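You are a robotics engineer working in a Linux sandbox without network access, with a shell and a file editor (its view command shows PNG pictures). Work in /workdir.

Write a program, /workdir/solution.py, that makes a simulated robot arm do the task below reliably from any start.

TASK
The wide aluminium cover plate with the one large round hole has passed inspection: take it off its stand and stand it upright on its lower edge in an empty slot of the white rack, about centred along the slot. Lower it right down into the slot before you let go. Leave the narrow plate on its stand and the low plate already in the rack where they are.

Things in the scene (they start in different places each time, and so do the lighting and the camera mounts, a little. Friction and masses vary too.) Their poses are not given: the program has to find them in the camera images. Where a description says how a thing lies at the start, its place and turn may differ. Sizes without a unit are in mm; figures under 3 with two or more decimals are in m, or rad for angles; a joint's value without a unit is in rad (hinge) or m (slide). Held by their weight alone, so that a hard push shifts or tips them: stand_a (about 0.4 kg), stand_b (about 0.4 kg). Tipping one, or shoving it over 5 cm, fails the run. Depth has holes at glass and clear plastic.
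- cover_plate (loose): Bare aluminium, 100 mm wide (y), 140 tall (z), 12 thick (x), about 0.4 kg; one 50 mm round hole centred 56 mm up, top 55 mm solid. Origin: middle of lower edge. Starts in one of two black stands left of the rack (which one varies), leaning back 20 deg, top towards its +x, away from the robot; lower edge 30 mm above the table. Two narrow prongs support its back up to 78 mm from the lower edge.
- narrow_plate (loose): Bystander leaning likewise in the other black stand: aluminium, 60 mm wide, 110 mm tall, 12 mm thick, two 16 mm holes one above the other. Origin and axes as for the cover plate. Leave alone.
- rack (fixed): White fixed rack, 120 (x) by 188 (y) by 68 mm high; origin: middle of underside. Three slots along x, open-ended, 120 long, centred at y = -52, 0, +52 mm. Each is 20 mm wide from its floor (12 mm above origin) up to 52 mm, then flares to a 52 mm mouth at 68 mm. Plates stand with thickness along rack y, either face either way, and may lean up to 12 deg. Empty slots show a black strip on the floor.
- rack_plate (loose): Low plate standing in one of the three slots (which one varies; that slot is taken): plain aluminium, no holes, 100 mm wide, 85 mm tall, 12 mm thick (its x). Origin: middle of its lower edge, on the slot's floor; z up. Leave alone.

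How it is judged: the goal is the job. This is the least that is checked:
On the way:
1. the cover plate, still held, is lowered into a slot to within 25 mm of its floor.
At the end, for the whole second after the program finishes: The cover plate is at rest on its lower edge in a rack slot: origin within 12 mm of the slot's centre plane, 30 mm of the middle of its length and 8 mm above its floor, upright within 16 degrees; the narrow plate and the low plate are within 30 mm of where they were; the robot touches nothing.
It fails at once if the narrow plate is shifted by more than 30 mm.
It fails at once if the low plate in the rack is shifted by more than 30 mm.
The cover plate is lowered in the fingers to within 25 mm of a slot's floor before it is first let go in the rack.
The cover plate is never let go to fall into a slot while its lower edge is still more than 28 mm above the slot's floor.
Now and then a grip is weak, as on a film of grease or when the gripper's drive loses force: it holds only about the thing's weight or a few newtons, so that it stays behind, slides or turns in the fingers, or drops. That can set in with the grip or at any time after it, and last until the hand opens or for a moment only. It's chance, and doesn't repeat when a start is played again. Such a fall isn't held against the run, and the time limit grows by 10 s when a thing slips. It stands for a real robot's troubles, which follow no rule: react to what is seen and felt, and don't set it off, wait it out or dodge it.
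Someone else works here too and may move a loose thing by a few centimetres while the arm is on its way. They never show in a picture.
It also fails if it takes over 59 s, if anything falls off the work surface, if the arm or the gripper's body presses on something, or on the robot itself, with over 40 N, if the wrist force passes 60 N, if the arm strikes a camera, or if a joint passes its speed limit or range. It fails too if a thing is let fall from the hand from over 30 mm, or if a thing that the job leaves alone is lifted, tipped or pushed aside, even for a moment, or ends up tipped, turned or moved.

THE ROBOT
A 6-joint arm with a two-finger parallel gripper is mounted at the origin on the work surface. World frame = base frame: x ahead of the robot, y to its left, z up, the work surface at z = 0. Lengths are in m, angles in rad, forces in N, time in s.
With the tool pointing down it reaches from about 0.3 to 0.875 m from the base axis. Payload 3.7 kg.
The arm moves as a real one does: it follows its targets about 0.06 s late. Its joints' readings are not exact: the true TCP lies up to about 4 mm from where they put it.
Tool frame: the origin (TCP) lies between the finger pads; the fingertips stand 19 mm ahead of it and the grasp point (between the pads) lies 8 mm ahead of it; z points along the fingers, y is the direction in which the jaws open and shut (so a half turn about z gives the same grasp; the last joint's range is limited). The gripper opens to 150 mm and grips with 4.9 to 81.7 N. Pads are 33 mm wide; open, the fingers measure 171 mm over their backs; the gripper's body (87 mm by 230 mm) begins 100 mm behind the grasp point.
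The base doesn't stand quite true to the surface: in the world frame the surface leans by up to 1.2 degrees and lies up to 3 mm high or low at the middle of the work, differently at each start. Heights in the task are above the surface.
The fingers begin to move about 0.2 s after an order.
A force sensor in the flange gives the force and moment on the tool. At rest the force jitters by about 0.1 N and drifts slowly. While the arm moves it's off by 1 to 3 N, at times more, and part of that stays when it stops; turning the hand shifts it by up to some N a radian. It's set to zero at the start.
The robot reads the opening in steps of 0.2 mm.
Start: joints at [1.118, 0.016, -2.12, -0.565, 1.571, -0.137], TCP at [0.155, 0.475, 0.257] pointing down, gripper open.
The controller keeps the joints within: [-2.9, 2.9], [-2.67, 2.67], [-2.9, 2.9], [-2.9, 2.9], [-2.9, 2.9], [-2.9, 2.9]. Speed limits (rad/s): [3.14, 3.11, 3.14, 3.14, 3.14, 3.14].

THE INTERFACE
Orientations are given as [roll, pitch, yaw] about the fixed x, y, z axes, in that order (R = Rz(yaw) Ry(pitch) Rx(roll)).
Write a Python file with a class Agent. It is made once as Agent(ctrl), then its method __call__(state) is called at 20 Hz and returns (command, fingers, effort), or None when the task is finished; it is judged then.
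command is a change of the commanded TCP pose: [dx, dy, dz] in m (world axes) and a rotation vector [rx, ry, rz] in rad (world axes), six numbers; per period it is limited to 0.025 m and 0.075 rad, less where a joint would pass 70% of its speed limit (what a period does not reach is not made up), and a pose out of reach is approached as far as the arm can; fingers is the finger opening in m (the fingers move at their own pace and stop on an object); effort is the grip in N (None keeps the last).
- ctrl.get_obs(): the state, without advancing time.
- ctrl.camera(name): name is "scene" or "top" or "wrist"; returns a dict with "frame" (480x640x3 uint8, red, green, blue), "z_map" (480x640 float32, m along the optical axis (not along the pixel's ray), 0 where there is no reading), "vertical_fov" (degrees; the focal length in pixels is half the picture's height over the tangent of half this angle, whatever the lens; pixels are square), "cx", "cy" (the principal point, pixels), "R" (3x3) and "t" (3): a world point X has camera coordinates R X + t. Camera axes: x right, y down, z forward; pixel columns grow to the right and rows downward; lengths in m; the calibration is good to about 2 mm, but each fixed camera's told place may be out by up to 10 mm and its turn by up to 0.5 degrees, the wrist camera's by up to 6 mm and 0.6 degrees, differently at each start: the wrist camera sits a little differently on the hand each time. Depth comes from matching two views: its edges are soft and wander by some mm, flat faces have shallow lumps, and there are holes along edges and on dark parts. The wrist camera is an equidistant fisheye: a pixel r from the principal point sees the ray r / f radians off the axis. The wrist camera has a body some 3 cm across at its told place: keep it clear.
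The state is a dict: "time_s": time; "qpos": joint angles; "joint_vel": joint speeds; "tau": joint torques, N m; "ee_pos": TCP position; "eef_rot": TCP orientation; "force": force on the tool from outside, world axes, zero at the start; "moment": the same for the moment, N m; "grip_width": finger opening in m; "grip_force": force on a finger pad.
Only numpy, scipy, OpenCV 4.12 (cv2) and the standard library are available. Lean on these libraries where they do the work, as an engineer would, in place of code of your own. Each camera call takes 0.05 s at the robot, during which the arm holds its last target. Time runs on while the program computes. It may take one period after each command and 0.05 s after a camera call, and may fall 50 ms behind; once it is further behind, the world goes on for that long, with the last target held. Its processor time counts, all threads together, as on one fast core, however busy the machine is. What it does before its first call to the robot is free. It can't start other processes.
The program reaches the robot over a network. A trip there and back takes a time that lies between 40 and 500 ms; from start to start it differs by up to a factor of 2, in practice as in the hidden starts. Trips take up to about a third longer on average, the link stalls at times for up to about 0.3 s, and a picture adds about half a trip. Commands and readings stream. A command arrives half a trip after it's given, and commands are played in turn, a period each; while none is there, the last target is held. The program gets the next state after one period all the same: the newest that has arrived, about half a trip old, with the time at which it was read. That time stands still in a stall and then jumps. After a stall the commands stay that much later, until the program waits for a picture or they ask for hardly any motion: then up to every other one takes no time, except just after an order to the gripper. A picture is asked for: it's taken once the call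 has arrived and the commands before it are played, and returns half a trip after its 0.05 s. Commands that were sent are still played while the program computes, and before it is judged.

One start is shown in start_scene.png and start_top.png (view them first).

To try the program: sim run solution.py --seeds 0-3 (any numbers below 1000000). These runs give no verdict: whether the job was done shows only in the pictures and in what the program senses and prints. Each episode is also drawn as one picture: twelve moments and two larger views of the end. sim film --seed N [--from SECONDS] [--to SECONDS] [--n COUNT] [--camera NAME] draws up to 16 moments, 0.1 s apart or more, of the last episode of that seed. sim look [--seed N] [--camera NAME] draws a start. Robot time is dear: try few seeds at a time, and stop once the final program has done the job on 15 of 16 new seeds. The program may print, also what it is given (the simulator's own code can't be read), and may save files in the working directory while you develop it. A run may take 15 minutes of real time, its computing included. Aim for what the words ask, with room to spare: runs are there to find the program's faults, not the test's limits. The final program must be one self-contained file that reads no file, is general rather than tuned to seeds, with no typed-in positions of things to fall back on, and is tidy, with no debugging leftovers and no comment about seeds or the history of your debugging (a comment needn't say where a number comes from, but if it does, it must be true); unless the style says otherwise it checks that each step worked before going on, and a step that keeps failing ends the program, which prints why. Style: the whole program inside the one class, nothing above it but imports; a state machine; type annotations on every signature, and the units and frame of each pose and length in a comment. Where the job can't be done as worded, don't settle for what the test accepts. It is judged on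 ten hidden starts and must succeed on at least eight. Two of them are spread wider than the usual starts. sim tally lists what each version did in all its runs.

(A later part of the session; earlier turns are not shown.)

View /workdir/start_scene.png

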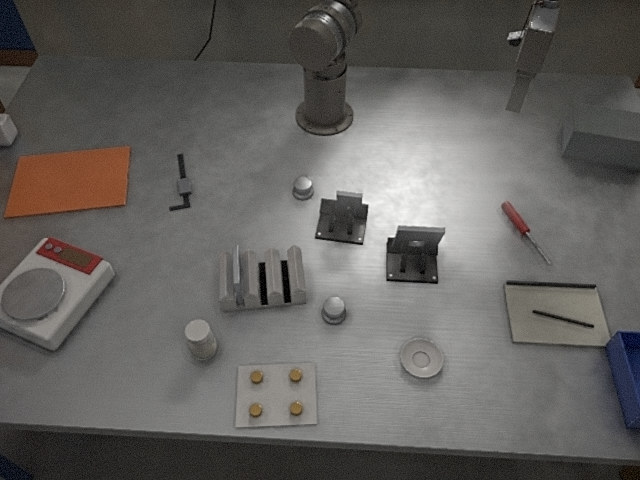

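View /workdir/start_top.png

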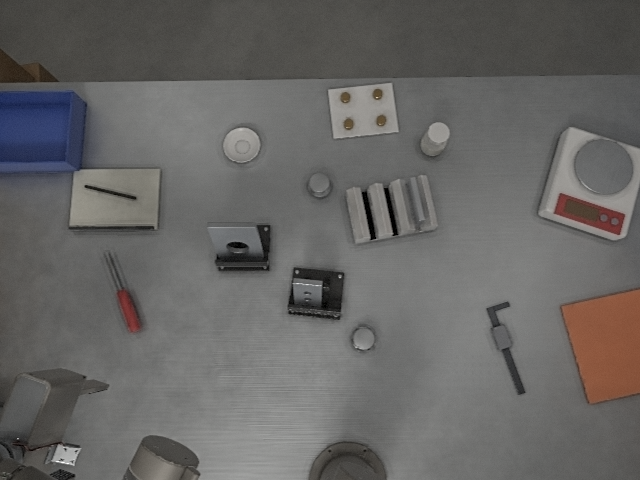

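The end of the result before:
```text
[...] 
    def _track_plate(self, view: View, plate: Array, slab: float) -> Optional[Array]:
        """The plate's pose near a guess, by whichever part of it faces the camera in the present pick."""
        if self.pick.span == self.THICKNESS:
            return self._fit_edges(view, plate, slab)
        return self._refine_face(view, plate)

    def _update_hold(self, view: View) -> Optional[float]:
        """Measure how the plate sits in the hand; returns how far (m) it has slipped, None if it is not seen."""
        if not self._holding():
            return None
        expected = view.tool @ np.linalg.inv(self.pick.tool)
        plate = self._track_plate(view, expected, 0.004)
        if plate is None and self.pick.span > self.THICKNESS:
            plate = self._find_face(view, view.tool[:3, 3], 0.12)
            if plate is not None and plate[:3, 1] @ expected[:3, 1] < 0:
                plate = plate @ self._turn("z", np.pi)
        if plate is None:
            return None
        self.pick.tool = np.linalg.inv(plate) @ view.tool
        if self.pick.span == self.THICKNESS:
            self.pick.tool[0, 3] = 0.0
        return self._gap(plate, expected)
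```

```bash
cd /workdir; sed -n 276,560p solution.py
```

```bash
cd /workdir; sed -n 560,792p solution.py
```

```text
        self._refine_rack(view)
        if not self.rack_is_measured:
            return self._setback("the wrist camera cannot make out the rack", "align")
        if not self._slot_is_free(view):
            self.slot = self._choose_slot(view)
            return self._setback("the chosen slot is taken", "carry")
        if slip > 0.012:
            yield from self._move(self._seat(self.HOVER), 0.1)
            return self._setback(f"the plate has shifted by {slip * 1000:.0f} mm in the hand", "align")
        if not (yield from self._move(self._seat(self.HOVER - 0.035), 0.1)):
            return self._lost()
        return "lower"

    def _state_lower(self) -> State:
        """Lower the plate until it is felt to stand on the slot's floor."""
        rest = self._force()
        yield from self._move(self._seat(0.006), 0.06, guard=10.0)
        view = yield from self._settled_look()
        self._update_hold(view)
        if not self._holding():
            return self._lost()
        push = self._force() - rest
        if self._edge_height(view.tool) > 0.012 and np.linalg.norm(push) > 6.0:
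            self.nudge += np.clip(push @ self.rack[:3, 1] / self.STIFFNESS, -0.003, 0.003) * 1.5
            yield from self._move(self._seat(self.HOVER), 0.1)
            return self._setback("the plate caught on the way into the slot", "align")
        if push[2] < 6.0:
            self.effort = self.LIGHT_GRIP
            yield from self._move(self._seat(-0.0025), 0.006, guard=3.5)
        view = yield from self._settled_look()
        self._update_hold(view)
        if not self._holding():
            return self._lost()
        if self._edge_height(view.tool) > 0.008:
            yield from self._move(self._seat(self.HOVER), 0.1)
            return self._setback("the plate did not reach the slot's floor", "align")
        pressing = max(0.0, (self._force() - rest)[2] - 4.0)
        yield from self._move(self._backed_off(self.target, pressing / self.STIFFNESS), 0.03)
        return "release"

    def _state_release(self) -> State:
        """Let go and rise until the fingertips are well above the plate's top edge."""
        yield from self._let_go(self.HEIGHT - self.pick.tool[2, 3] + 0.06)
        self._expect(self._plate_in_slot(0.0, self.pick.facing))
        return "verify"

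    def _state_verify(self) -> State:
        """See that the plate's top edge is where that of a plate standing in the slot must be."""
        view = yield from self._settled_look()
        x, y, z = (self._into(self.rack, view.points) - [0, self.slot, self.FLOOR_Z + self.HEIGHT]).T
        top = (np.abs(x) < 0.09) & (np.abs(y) < 0.04) & (np.abs(z) < 0.007)
        if top.sum() < 150 or np.abs(np.percentile(x[top], [1, 99]) - [-0.05, 0.05]).max() > 0.018:
            return self._setback("the plate does not stand properly in the slot", "inspect")
        return "done"

    def _expect(self, plate: Array) -> None:
        """Note where to look for the plate next time."""
        self.site, self.normal = self._apply(plate, self.MIDDLE), -plate[:3, 0]

    def _lost(self) -> str:
        """The plate has left the hand; until it is seen, suppose it under the place where that was felt."""
        self.site, self.loaded = np.r_[self.state["ee_pos"][:2], 0.05], False
        return self._setback("the plate fell out of the hand", "search")

    def _let_go(self, distance: float = STANDOFF) -> Motion:
        """Open the fingers and draw them away from the plate by `distance` (m)."""
        self.loaded, self.opening = False, min(self.pick.opening, self.pick.span + 0.03)
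        for _ in range(40):
            yield from self._wait(1)
            if self.state["grip_width"] > self.pick.span + 0.008:
                break
        return (yield from self._move(self._backed_off(self.target, distance), 0.2))

    # ------------------------------------------------------------------ motion

    def _force(self) -> Array:
        """The wrist force (N, world) over the last few readings."""
        return np.median(self.forces[-3:], axis=0)

    def _holding(self) -> bool:
        return abs(self.state["grip_width"] - self.pick.span) < 0.004

    def _wait(self, periods: int) -> Motion:
        for _ in range(periods):
            yield np.zeros(6)
        return True

    def _settled_look(self) -> Generator[Array, None, View]:
        """A wrist picture once the arm has come to rest; the readings are up to date afterwards."""
        yield from self._wait(4)
        view = self._look("wrist")
        yield from self._wait(2)
        return view

    def _free_look(self) -> Generator[Array, None, View]:
        """A settled look with nothing touched: if the arm fell short of its target, that is the target now."""
        view = yield from self._settled_look()
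        if np.linalg.norm(view.tool[:3, 3] - self.target[:3, 3]) > 0.006:
            self.target = view.tool
        return view

    def _follow(self, positions: Array, rotations: Rotation, speed: float, guard: Optional[float]) -> Motion:
        """Run smoothly through tool poses at `speed` (m/s). Stops early if the plate leaves the hand or
        the wrist force changes by more than `guard` (N)."""
        joints = np.array([self._joints(self._pose(r, p)) for r, p in zip(rotations.as_matrix(), positions)])
        times = np.cumsum(np.r_[0, np.max([
            np.linalg.norm(np.diff(positions, axis=0), axis=1) / speed,
            (rotations[:-1].inv() * rotations[1:]).magnitude() / 1.35,  # rad/s
            np.abs(np.diff(np.unwrap(joints, axis=0), axis=0)).max(axis=1) / 1.7,  # rad/s
        ], axis=0) + 1e-6])
        ramp = int(np.clip(times[-1] / self.PERIOD / 2, 3, 4 + 16 * speed))  # periods
        pace = np.convolve(np.ones(int(np.ceil(times[-1] / self.PERIOD))), np.hanning(ramp + 2)[1:-1])
        clock = np.minimum(np.cumsum(pace) / pace.sum(), 1.0) * times[-1]
        path = np.transpose([np.interp(clock, times, axis) for axis in positions.T])
        rest = self._force()
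        for rotation, position in zip(Slerp(times, rotations)(clock).as_matrix(), path):
            if self.loaded and not self._holding():
                return False
            if guard is not None and np.linalg.norm(self.forces[-1] - rest) > guard:
                return False
            previous, self.target = self.target, self._pose(rotation, position)
            yield np.r_[position - previous[:3, 3], Rotation.from_matrix(rotation @ previous[:3, :3].T).as_rotvec()]
        return True

    def _move(self, goal: Array, speed: float, guard: Optional[float] = None) -> Motion:
        """A straight line to the tool pose `goal`."""
        share = np.linspace(0, 1, 8)
        rotations = Slerp([0, 1], Rotation.from_matrix([self.target[:3, :3], goal[:3, :3]]))(share)
        return (yield from self._follow(np.linspace(self.target[:3, 3], goal[:3, 3], 8), rotations, speed, guard))

    def _swing(self, goal: Array, speed: float, pivot: Any = (0, 0, 0), via: Optional[Array] = None) -> Motion:
        """A long move to the tool pose `goal`. The point `pivot` (tool frame) follows a curve drawn
        towards the point `via`; the hand turns as the joints would, so within their ranges."""
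        start, end = self._apply(self.target, pivot), self._apply(goal, pivot)
        if via is None:
            via = (start + end) / 2
            via[:2] *= (np.hypot(*start[:2]) + np.hypot(*end[:2])) / 2 / np.hypot(*via[:2])
        q = np.linspace(self._joints(self.target), self._joints(goal), 30)
        rotations = Rotation.from_euler("ZYZ", np.c_[q[:, 0], q[:, 1] - q[:, 2] + q[:, 3], q[:, 4]])
        rotations = rotations * self.FLANGE * Rotation.from_euler("z", q[:, 5:])
        positions = self._curve(start, via, end) - rotations.apply(np.array(pivot, float))
        return (yield from self._follow(positions, rotations, speed, None))

    def _travel(self, goal: Array) -> Motion:
        """Bring the empty hand to the tool pose `goal`, passing over everything on the table."""
        lowest = self.LOOK_Z - 0.07
        if self.target[2, 3] < lowest - 0.01:
            yield from self._move(self._at_height(self.target, lowest), 0.35)
        if goal[2, 3] > lowest - 0.01:
            return (yield from self._swing(goal, 0.42))
        yield from self._swing(self._at_height(goal, lowest), 0.42)
        return (yield from self._move(goal, 0.2))

    # ------------------------------------------------------------------ geometry

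    @staticmethod
    def _pose(rotation: Array, position: Any) -> Array:
        pose = np.eye(4)
        pose[:3, :3], pose[:3, 3] = rotation, position
        return pose

    def _shift(self, x: float, y: float, z: float) -> Array:
        return self._pose(np.eye(3), [x, y, z])

    def _turn(self, axis: str, angle: float) -> Array:
        return self._pose(Rotation.from_euler(axis, angle).as_matrix(), [0, 0, 0])

    @staticmethod
    def _apply(pose: Array, points: Any) -> Array:
        """Points given in the frame `pose`, expressed in the frame that the pose is given in."""
        return np.einsum("...j,ij->...i", points, pose[:3, :3]) + pose[:3, 3]

    @staticmethod
    def _into(pose: Array, points: Any) -> Array:
        """The inverse of _apply."""
        return np.einsum("...i,ij->...j", points - pose[:3, 3], pose[:3, :3])

    @staticmethod
    def _yaw(pose: Array) -> float:
        return float(np.arctan2(pose[1, 0], pose[0, 0]))

    @staticmethod
    def _curve(start: Array, via: Array, end: Array) -> Array:
        """30 points of a quadratic Bezier curve."""
        s = np.linspace(0, 1, 30)[:, None]
        return (1 - s) ** 2 * start + 2 * s * (1 - s) * via + s ** 2 * end

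    def _measured_tool(self) -> Array:
        return self._pose(Rotation.from_euler("xyz", self.state["eef_rot"]).as_matrix(), self.state["ee_pos"])

    def _pointing_down(self, point: Array, yaw: float) -> Array:
        """The tool pose at looking height straight over a point."""
        return self._shift(point[0], point[1], self.LOOK_Z) @ self._turn("z", yaw) @ self._turn("x", np.pi)

    def _at_height(self, tool: Array, z: float) -> Array:
        return self._shift(0, 0, z - tool[2, 3]) @ tool

    def _backed_off(self, tool: Array, distance: float) -> Array:
        """A tool pose moved by `distance` (m) as nearly upwards as it can be without moving along the jaws."""
        up = np.array([0, 0, 1]) - tool[2, 1] * tool[:3, 1]
        return self._shift(*(distance * up / (np.linalg.norm(up) + 1e-9))) @ tool

    def _gap(self, first: Array, second: Array) -> float:
        """How far apart (m) two plate poses put the plate's corners, at most."""
        return float(np.linalg.norm(self._apply(first, self.CORNERS) - self._apply(second, self.CORNERS), axis=1).max())

    def _plate_in_slot(self, height: float, facing: int) -> Array:
        """The plate's pose upright, `height` (m) over the slot's floor, with its x along `facing` * rack y."""
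        centre = self._shift(0, self.slot + self.nudge, self.FLOOR_Z + height)
        return self.rack @ centre @ self._turn("z", facing * np.pi / 2)

    def _seat(self, height: float) -> Array:
        """The tool pose that holds the plate `height` (m) over the slot's floor."""
        return self._plate_in_slot(height, self.pick.facing) @ self.pick.tool

    def _edge_height(self, tool: Array) -> float:
        """Height (m) of the held plate's lower edge over the slot's floor, at a tool pose."""
        return float(self._into(self.rack, (tool @ np.linalg.inv(self.pick.tool))[:3, 3])[2] - self.FLOOR_Z)

    def _tip_height(self, tool: Array, opening: float, table: Array) -> float:
        """Height (m) over the table of the fingertips' lowest corner."""
        corners = np.array(list(product([-1, 1], [-1, 1], [1]))) * [self.PAD_HALF_WIDTH, opening / 2 + 0.005, self.TIP_Z]
        return float(self._into(table, self._apply(tool, corners))[:, 2].min())

    def _joints(self, tool: Array) -> Array:
        """Joint angles (rad) for a tool pose, elbow up and wrist as at the start."""
        axis = tool[:3, 2]
        wrist = tool[:3, 3] - self.HAND * axis
        reach = np.sqrt(max(wrist[0] ** 2 + wrist[1] ** 2 - self.SIDE_OFFSET ** 2, 1e-6))
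        q1 = np.arctan2(wrist[1], wrist[0]) - np.arctan2(self.SIDE_OFFSET, reach)
        outward, sideways = np.array([np.cos(q1), np.sin(q1), 0]), np.array([-np.sin(q1), np.cos(q1), 0])
        pitch = np.arctan2(-axis[2], axis @ outward)
        link = np.sin(pitch) * outward + [0, 0, np.cos(pitch)]
        r, z = reach - self.WRIST * np.sin(pitch), wrist[2] - self.WRIST * np.cos(pitch) - self.SHOULDER_Z
        bend = np.arccos(np.clip((r * r + z * z - self.UPPER_ARM ** 2 - self.FOREARM ** 2)
                                 / (2 * self.UPPER_ARM * self.FOREARM), -1, 1))
        q2 = np.arctan2(r, z) - np.arctan2(self.FOREARM * np.sin(bend), self.UPPER_ARM + self.FOREARM * np.cos(bend))
        return np.array([q1, q2, -bend, pitch - q2 - bend, np.arccos(np.clip(-axis @ sideways, -1, 1)),
                         np.arctan2(-link @ tool[:3, 1], link @ tool[:3, 0])])

    def _reachable(self, tool: Array) -> bool:
        """Whether the arm takes a tool pose well within its ranges, clear of the table and of its own base."""
        _, q2, q3, q4, q5, q6 = self._joints(tool)
        # The forearm's end (m, world): distance from the base axis, and height.
        r = self.UPPER_ARM * np.sin(q2) + self.FOREARM * np.sin(q2 - q3)
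        z = self.UPPER_ARM * np.cos(q2) + self.FOREARM * np.cos(q2 - q3) + self.SHOULDER_Z
        return bool(-2.82 < q3 < -0.22 and abs(q4) < 2.0 and 0.45 < q5 < 2.7 and abs(q6) < 2.75
                    and z > 0.17 and (r > 0.10 or z > 0.45))

    def _joint_travel(self, first: Array, second: Array) -> float:
        """The largest joint change (rad) between two tool poses."""
        return float(np.abs(self._joints(first) - self._joints(second)).max())

    # ------------------------------------------------------------------ planning

    def _viewpoints(self) -> list:
        """Tool poses from which the wrist camera sees the site past the fingers, from one side after another."""
        flat = abs(self.normal[2]) > 0.8
        bearing = self._yaw(self.target) + np.pi / 2 if flat else np.arctan2(self.normal[1], self.normal[0])
        distance = max(0.09, 0.24 - 0.45 * abs(self.normal[2]))  # m: an upright face is seen from further off
        poses = []
        for turn in (0, np.pi, np.pi / 2, -np.pi / 2):
            options = []
            for side in (1, -1):
                tool = self._pointing_down(self.site, bearing + turn - side * np.pi / 2)
                tool = tool @ self._shift(-0.06, -side * distance, 0)
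                reach = np.hypot(*tool[:2, 3])
                allowed = np.clip(reach, 0.32, 0.78)
                tool[:2, 3] *= allowed / reach
                if abs(self._joints(tool)[5]) < 2.75:
                    options.append((abs(allowed - reach) > distance * 0.6 + 0.04, self._joint_travel(self.target, tool), tool))
            poses.append(min(options, key=lambda option: option[:2]))
        return [tool for _, _, tool in sorted(poses, key=lambda pose: pose[0])]

    def _picks(self) -> Iterator[Pick]:
        """Every way to take the plate. `tool`: the tool's pose in the plate frame; `span`, `opening`: the
        fingers' distance holding and open (m); `effort` (N); `direct`: whether the plate can go into the
        slot so held; `cost`: its rank."""
        def both_ways(point: list, jaws: list, along: np.ndarray, **rest: Any) -> Iterator[SimpleNamespace]:
            for y in (np.array(jaws), -np.array(jaws)):
                yield self.Pick(tool=self._pose(np.c_[np.cross(y, along), y, along], point), spot=None, **rest)

        # By its faces, in the solid part under the top edge.
        for slant, opening in product((0.0, 0.4, -0.4, 0.8, -0.8, 1.1, -1.1, 1.4, -1.4), (0.08, 0.04)):
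            yield from both_ways([0, 0.028 * np.sin(slant), self.HEIGHT - 0.028], [1, 0, 0],
```

```text
            yield from both_ways([0, 0.028 * np.sin(slant), self.HEIGHT - 0.028], [1, 0, 0],
                                 np.array([0, -np.sin(slant), -np.cos(slant)]), span=self.THICKNESS, opening=opening,
                                 effort=self.LIGHT_GRIP if slant == 0 else self.FIRM_GRIP, direct=True,
                                 cost=3 * abs(slant) - opening)
        # A lying plate by its edges, with the tips reaching to `depth` (m, plate x).
        for tilt, depth in product(np.radians([-45, -30, -15, 0, 15, 30, 38, 45, 55]), (0.004, 0.014)):
            x = depth - self.TIP_Z * np.cos(tilt) - self.PAD_HALF_WIDTH * abs(np.sin(tilt))
            common = dict(effort=self.FIRM_GRIP)
            along = np.array([np.cos(tilt), 0, -np.sin(tilt)])
            if tilt > 0.4:
                yield from both_ways([x, 0, 0.090], [0, 1, 0], along, span=self.WIDTH, opening=0.124, direct=True,
                                     cost=5 + 2 * abs(tilt - 0.75) - 50 * depth, **common)
            if tilt < 0.8 and depth < 0.01:
                for offset in (0.0, 0.03, -0.03):
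                    cost = 20 + 2 * abs(tilt) + 30 * abs(offset)
                    yield from both_ways([x, 0, 0.074 + offset], [0, 1, 0], along, span=self.WIDTH, opening=0.124,
                                         direct=False, cost=cost, **common)
                    yield from both_ways([x, offset, self.HEIGHT / 2], [0, 0, 1], along[[0, 2, 1]], span=self.HEIGHT,
                                         opening=0.150, direct=False, cost=cost + 4, **common)

    @staticmethod
    def _slanted(pick: Pick) -> bool:
        """Whether the hand leans when it holds the plate upright; if not, it stays above all else in the rack."""
        return bool(pick.tool[2, 2] > -0.99)

    def _best_pick(self, plate: Array, hand: Array, direct_only: bool = False) -> Optional[Pick]:
        """The best pick that the arm reaches and the hand has room for, both at the pose `plate` and where the
        plate is to go, for a tool now at the pose `hand`. `facing` is set as for _plate_in_slot."""
        options = []
        for pick in self._picks():
            tool = plate @ pick.tool
            if ((direct_only and not pick.direct) or tool[2, 2] > -0.5 or abs(tool[2, 1]) > 0.75
                    or self._tip_height(tool, pick.opening, self.overview.table) < -0.001
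                    or not (self._reachable(tool) and self._reachable(self._backed_off(tool, 0.12 if self._slanted(pick) else self.STANDOFF)))):
                continue
            cost = pick.cost + 0.6 * self._joint_travel(hand, tool) + 2 * (1 + tool[2, 2])
            if not pick.direct:
                options.append((cost, pick, 0))
                continue
            for facing in (1, -1):
                low, high = (self._plate_in_slot(height, facing) @ pick.tool for height in (0.0, 0.16))
                if self._reachable(low) and self._reachable(high):
                    options.append((cost + 0.6 * self._joint_travel(tool, high), pick, facing))
        above_ridges = np.where(self.obstacles > self.RIDGE_Z + 0.014, self.obstacles, 0)
        for cost, pick, facing in sorted(options, key=lambda option: option[0]):
            pick.cost, pick.facing = cost, facing
            if not self._has_room(plate @ pick.tool, pick, self.obstacles):
                continue
            if not pick.direct:
                if self._plan_relay(pick):
                    return pick
            elif not self._slanted(pick) or self._has_room(self._plate_in_slot(0, facing) @ pick.tool, pick, above_ridges):
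                return pick
        return None

    def _has_room(self, tool: Array, pick: Pick, obstacles: Array) -> bool:
        """Whether the hand can come down to a tool pose and close without meeting a height map."""
        def box(low: Any, high: Any, step: float) -> np.ndarray:
            axes = (np.linspace(a, b, int(np.ceil((b - a) / step)) + 1) for a, b in zip(low, high))
            return np.stack(np.meshgrid(*axes), axis=-1).reshape(-1, 3)

        # Points (m, tool frame) of the fingers' sweep, and of the body, wrist and camera.
        finger = box([-0.019, pick.span / 2 + 0.008, -0.09], [0.019, pick.opening / 2 + 0.012, self.TIP_Z], 0.007)
        bulk = np.r_[box([-0.044, -0.115, -0.2], [0.044, 0.115, -0.092], 0.025),
                     box([-0.05, -0.05, -0.31], [0.05, 0.05, -0.2], 0.025),
                     box(self.mount[:3, 3] - 0.02, self.mount[:3, 3] + 0.02, 0.025)]
        padded = cv2.dilate(obstacles, np.ones((9, 9))) + 0.012
        for distance in (0.0, 0.025, 0.06, 0.12):
            pose = np.linalg.inv(self.overview.table) @ self._backed_off(tool, distance)
            for points, heights in ((np.r_[finger, finger * [1, -1, 1]], obstacles), (bulk, padded)):
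                points = self._apply(pose, points)
                below = self._sample(heights, points)
                if np.sum((below > 0) & (points[:, 2] < below + 0.002)) > (2 if heights is obstacles else 0):
                    return False
        return True

    def _plan_relay(self, pick: Pick) -> bool:
        """Give a pick its `spot`, the plate's pose lying on free table with its top edge away from the
        robot, and its `clearance`, the height (m) of what lies on the way there."""
        xy = self._map_xy()
        room = ndimage.distance_transform_edt(self.obstacles == 0) * self.CELL
        reach = np.linalg.norm(xy, axis=2)
        merit = 6 * np.minimum(room, 0.15) - np.linalg.norm(xy - self.site[:2], axis=2)
        merit[(room < 0.09) | (reach < 0.36) | (reach > 0.66)] = -np.inf
        for _ in range(6):
            if np.isinf(merit.max()):
                break
            centre = xy[np.unravel_index(np.argmax(merit), merit.shape)]
            merit[np.linalg.norm(xy - centre, axis=2) < 0.07] = -np.inf
            pick.spot = self._best_spot(pick, centre)
            if pick.spot is not None:
                nearby = ndimage.maximum_filter(self.obstacles, int(0.24 / self.CELL))
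                pick.clearance = float(self._sample(nearby, np.linspace(self.site[:2], centre, 30)).max())
                return True
        return False

    def _best_spot(self, pick: Pick, centre: Array) -> Optional[Array]:
        """The plate's pose lying at `centre` (m, table frame) that is quickest to reach and to stand up from."""
        best, best_cost = None, np.inf
        for turn in np.radians([0, 35, -35, 70, -70]):
            lying = self._turn("z", np.arctan2(centre[1], centre[0]) + turn) @ self._turn("y", np.pi / 2)
            spot = self.overview.table @ self._shift(*centre, self.THICKNESS / 2) @ lying @ self._shift(*-self.MIDDLE)
            tool = spot @ pick.tool
            if self._reachable(tool) and self._has_room(tool, pick, self.obstacles):
                sequel = self._best_pick(spot, tool, direct_only=True)
                cost = np.inf if sequel is None else sequel.cost + 0.6 * self._joint_travel(self.plate @ pick.tool, tool)
                if cost < best_cost:
                    best, best_cost = spot, cost
        return best

    def _detour(self, start: Array, end: Array) -> Array:
        """The control point of a short curve that keeps the load from passing over the other plates."""
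        room = ndimage.distance_transform_edt(self.relief < 0.08) * self.CELL

        def cost(via: np.ndarray) -> float:
            path = self._curve(start, via, end)[:, :2]
            distance = self._sample(room, path)
            reach = np.linalg.norm(path, axis=1)
            toll = 1 + 8 * np.exp(-(distance / 0.08) ** 2) + 200 * np.abs(reach - np.clip(reach, 0.42, 0.66))
            return float(np.linalg.norm(np.diff(path, axis=0), axis=1) @ toll[1:])

        offsets = product(np.linspace(-0.3, 0.3, 13), np.linspace(-0.15, 0.15, 5), [0])
        return min(((start + end) / 2 + offset for offset in offsets), key=cost)

    def _slot_loads(self, view: View) -> Array:
        """For each slot, the number of points seen in it at the height of the low plate's top."""
        x, y, z = self._into(self.rack, view.points).T
        tall = (np.abs(x) < 0.07) & (z > self.RIDGE_Z + 0.003) & (z < self.RIDGE_Z + 0.035)
        return np.array([np.sum(np.abs(y[tall] - slot) < 0.018) for slot in self.SLOTS])

    def _choose_slot(self, view: View) -> float:
        """The y (m, rack frame) of the slot farthest from the low plate."""
        taken = self.SLOTS[int(np.argmax(self._slot_loads(view)))]
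        return max(self.SLOTS, key=lambda slot: abs(slot - taken) + 0.01 * slot)

    def _slot_is_free(self, view: View) -> bool:
        return self.pick.span > self.THICKNESS or self.SLOTS[int(np.argmax(self._slot_loads(view)))] != self.slot

    # ------------------------------------------------------------------ cameras

    def _look(self, name: str) -> View:
        """Take a picture. `camera`, `tool`, `table`: poses; `depth` (m); `grid`: each pixel's point, where
        `valid`; `points`: those that are not on the soft edge of a jump in depth; `sure`: the same, more strictly."""
        shot = self.ctrl.camera(name)
        depth = shot["z_map"]
        view = self.View(depth=depth, valid=depth > 0, centre=np.array([shot["cx"], shot["cy"]]),
                         focal=depth.shape[0] / 2 / np.tan(np.radians(shot["vertical_fov"]) / 2),
                         camera=np.linalg.inv(self._pose(shot["R"], shot["t"])))
        if name not in self.rays:
            slope = (np.dstack(np.indices(depth.shape)[::-1]) - view.centre) / view.focal
            if name == "wrist":
                angle = np.linalg.norm(slope, axis=2, keepdims=True) + 1e-9
                slope *= np.tan(angle) / angle
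                self.told_mount = self.mount = np.linalg.inv(self._measured_tool()) @ view.camera
            self.rays[name] = np.dstack([slope, np.ones(depth.shape)]).astype(np.float32)
        if name == "wrist":
            view.tool = view.camera @ np.linalg.inv(self.told_mount)
            view.camera = view.tool @ self.mount
        view.grid = cv2.transform(self.rays[name] * depth[..., None], view.camera[:3])
        kernel = np.ones((3, 3), np.uint8)
        jump = cv2.dilate(depth, kernel) - cv2.erode(np.where(view.valid, depth, depth.max()), kernel)
        view.points = view.grid[(depth > 0.09) & (jump < 0.06 * depth)]
        smooth = (cv2.medianBlur(depth, 3) > 0.09) & (jump < 0.022 * cv2.dilate(depth, kernel))
        view.sure = view.grid[view.valid & (cv2.morphologyEx(smooth.astype(np.uint8), cv2.MORPH_OPEN, np.ones((4, 4))) > 0) & smooth]
        view.table = self._fit_table(view.points[::29])
        return view

    def _fit_table(self, points: Array) -> Array:
        """The table's pose, from ever tighter fits to the points near it."""
        points = points[(points[:, 0] > 0.15) & (np.hypot(points[:, 0], points[:, 1]) < 0.9)]
        design = np.c_[points[:, :2], np.ones(len(points))]
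        plane = np.zeros(3)
        for band in (0.03, 0.012, 0.006, 0.004, 0.003):
            near = np.abs(design @ plane - points[:, 2]) < band
            plane = np.linalg.lstsq(design[near], points[near, 2], rcond=None)[0]
        return self._pose(Rotation.from_rotvec([plane[1], -plane[0], 0]).as_matrix(), [0, 0, plane[2]])

    def _calibrate_wrist(self) -> bool:
        """Shift the wrist camera's mount so that it shows the open fingers where they are."""
        view = self._look("wrist")
        x, y, z = self._into(view.tool, view.points).T
        half = self.state["grip_width"] / 2
        inner = (np.abs(np.abs(y) - half) < 0.012) & (np.abs(x) < 0.007) & (z > -0.08) & (z < 0.005)
        if min((y[inner] > 0).sum(), (y[inner] < 0).sum()) < 200:
            return False

        def misfit(p: np.ndarray) -> np.ndarray:  # the inner faces step back by 2.5 mm behind the pads
            return np.abs(y[inner] - p[0]) - half - p[2] - 0.00125 * (1 - np.tanh((z[inner] - p[1]) / 0.002))

        y0, z0, _ = optimize.least_squares(misfit, [0, self.PAD_BACK_Z, 0], loss="cauchy", f_scale=7e-4, x_scale=1e-3).x
        side = (np.abs(np.abs(y - y0) - half - 0.005) < 0.002) & (z > -0.07) & (z < -0.01) & (x < 0.03)
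        if side.sum() < 100:
            return False
        self.mount = self._shift(self.FINGER_SIDE_X - np.median(x[side]), -y0, self.PAD_BACK_Z - z0) @ self.mount
        return True

    def _things(self, view: View) -> Array:
        """The points of what stands on the table, one per 4 mm cube."""
        height = self._into(view.table, view.sure)[:, 2]
        points = view.sure[(height > 0.006) & (height < 0.19) & (view.sure[:, 0] > 0.12)]
        return points[np.unique(np.round(points / 0.004).astype(int) @ [1, 1000, 1000000], return_index=True)[1]]

    def _map_xy(self) -> Array:
        """The x and y (m, table frame) of each cell of a height map."""
        return np.dstack(np.indices(self.MAP_SHAPE)) * self.CELL + self.MAP_CORNER

    def _sample(self, heights: Array, points: Array) -> Array:
        """A map's values under points (table frame)."""
        return ndimage.map_coordinates(heights, ((points[:, :2] - self.MAP_CORNER) / self.CELL).T, order=0, mode="nearest")

    def _height_map(self, view: View, points: Array) -> tuple:
        """The heights (m, table frame) of a view's points, leaving out the arm, with unseen cells taking their
        nearest neighbour's; and how far (m) that neighbour is."""
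        points = self._into(view.table, points)
        cells = np.round((points[:, :2] - self.MAP_CORNER) / self.CELL).astype(int)
        keep = np.all((cells >= 0) & (cells < self.MAP_SHAPE), axis=1) & (points[:, 2] < 0.19)
        heights = np.full(self.MAP_SHAPE, -np.inf)
        np.maximum.at(heights, tuple(cells[keep].T), points[keep, 2])
        distance, nearest = ndimage.distance_transform_edt(np.isinf(heights), return_indices=True)
        return np.maximum(heights[tuple(nearest)], 0).astype(np.float32), distance * self.CELL

    def _obstacle_map(self, view: View) -> Array:
        """A height map of everything but the plate, 0 on bare table: from a wrist picture, and where that
        shows nothing from the survey, widened by the top camera's error."""
        outside = self._plate_distance(self._into(self.plate, view.sure)) > 0.007
        heights, unseen = self._height_map(view, view.sure[outside])
        surveyed = cv2.dilate(np.where(self.relief > 0.022, self.relief + 0.005, 0), np.ones((7, 7)))
        own = np.linalg.norm(self._map_xy() - self._apply(self.plate, self.MIDDLE)[:2], axis=2) < 0.09
        heights = np.where(unseen < 0.01, heights, surveyed * ~own)
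        return (heights * ndimage.binary_opening(heights > 0.006, np.ones((2, 2)))).astype(np.float32)

    def _new_things(self, view: View) -> list:
        """The places where the scene camera sees something on the table that was not there at the start,
```

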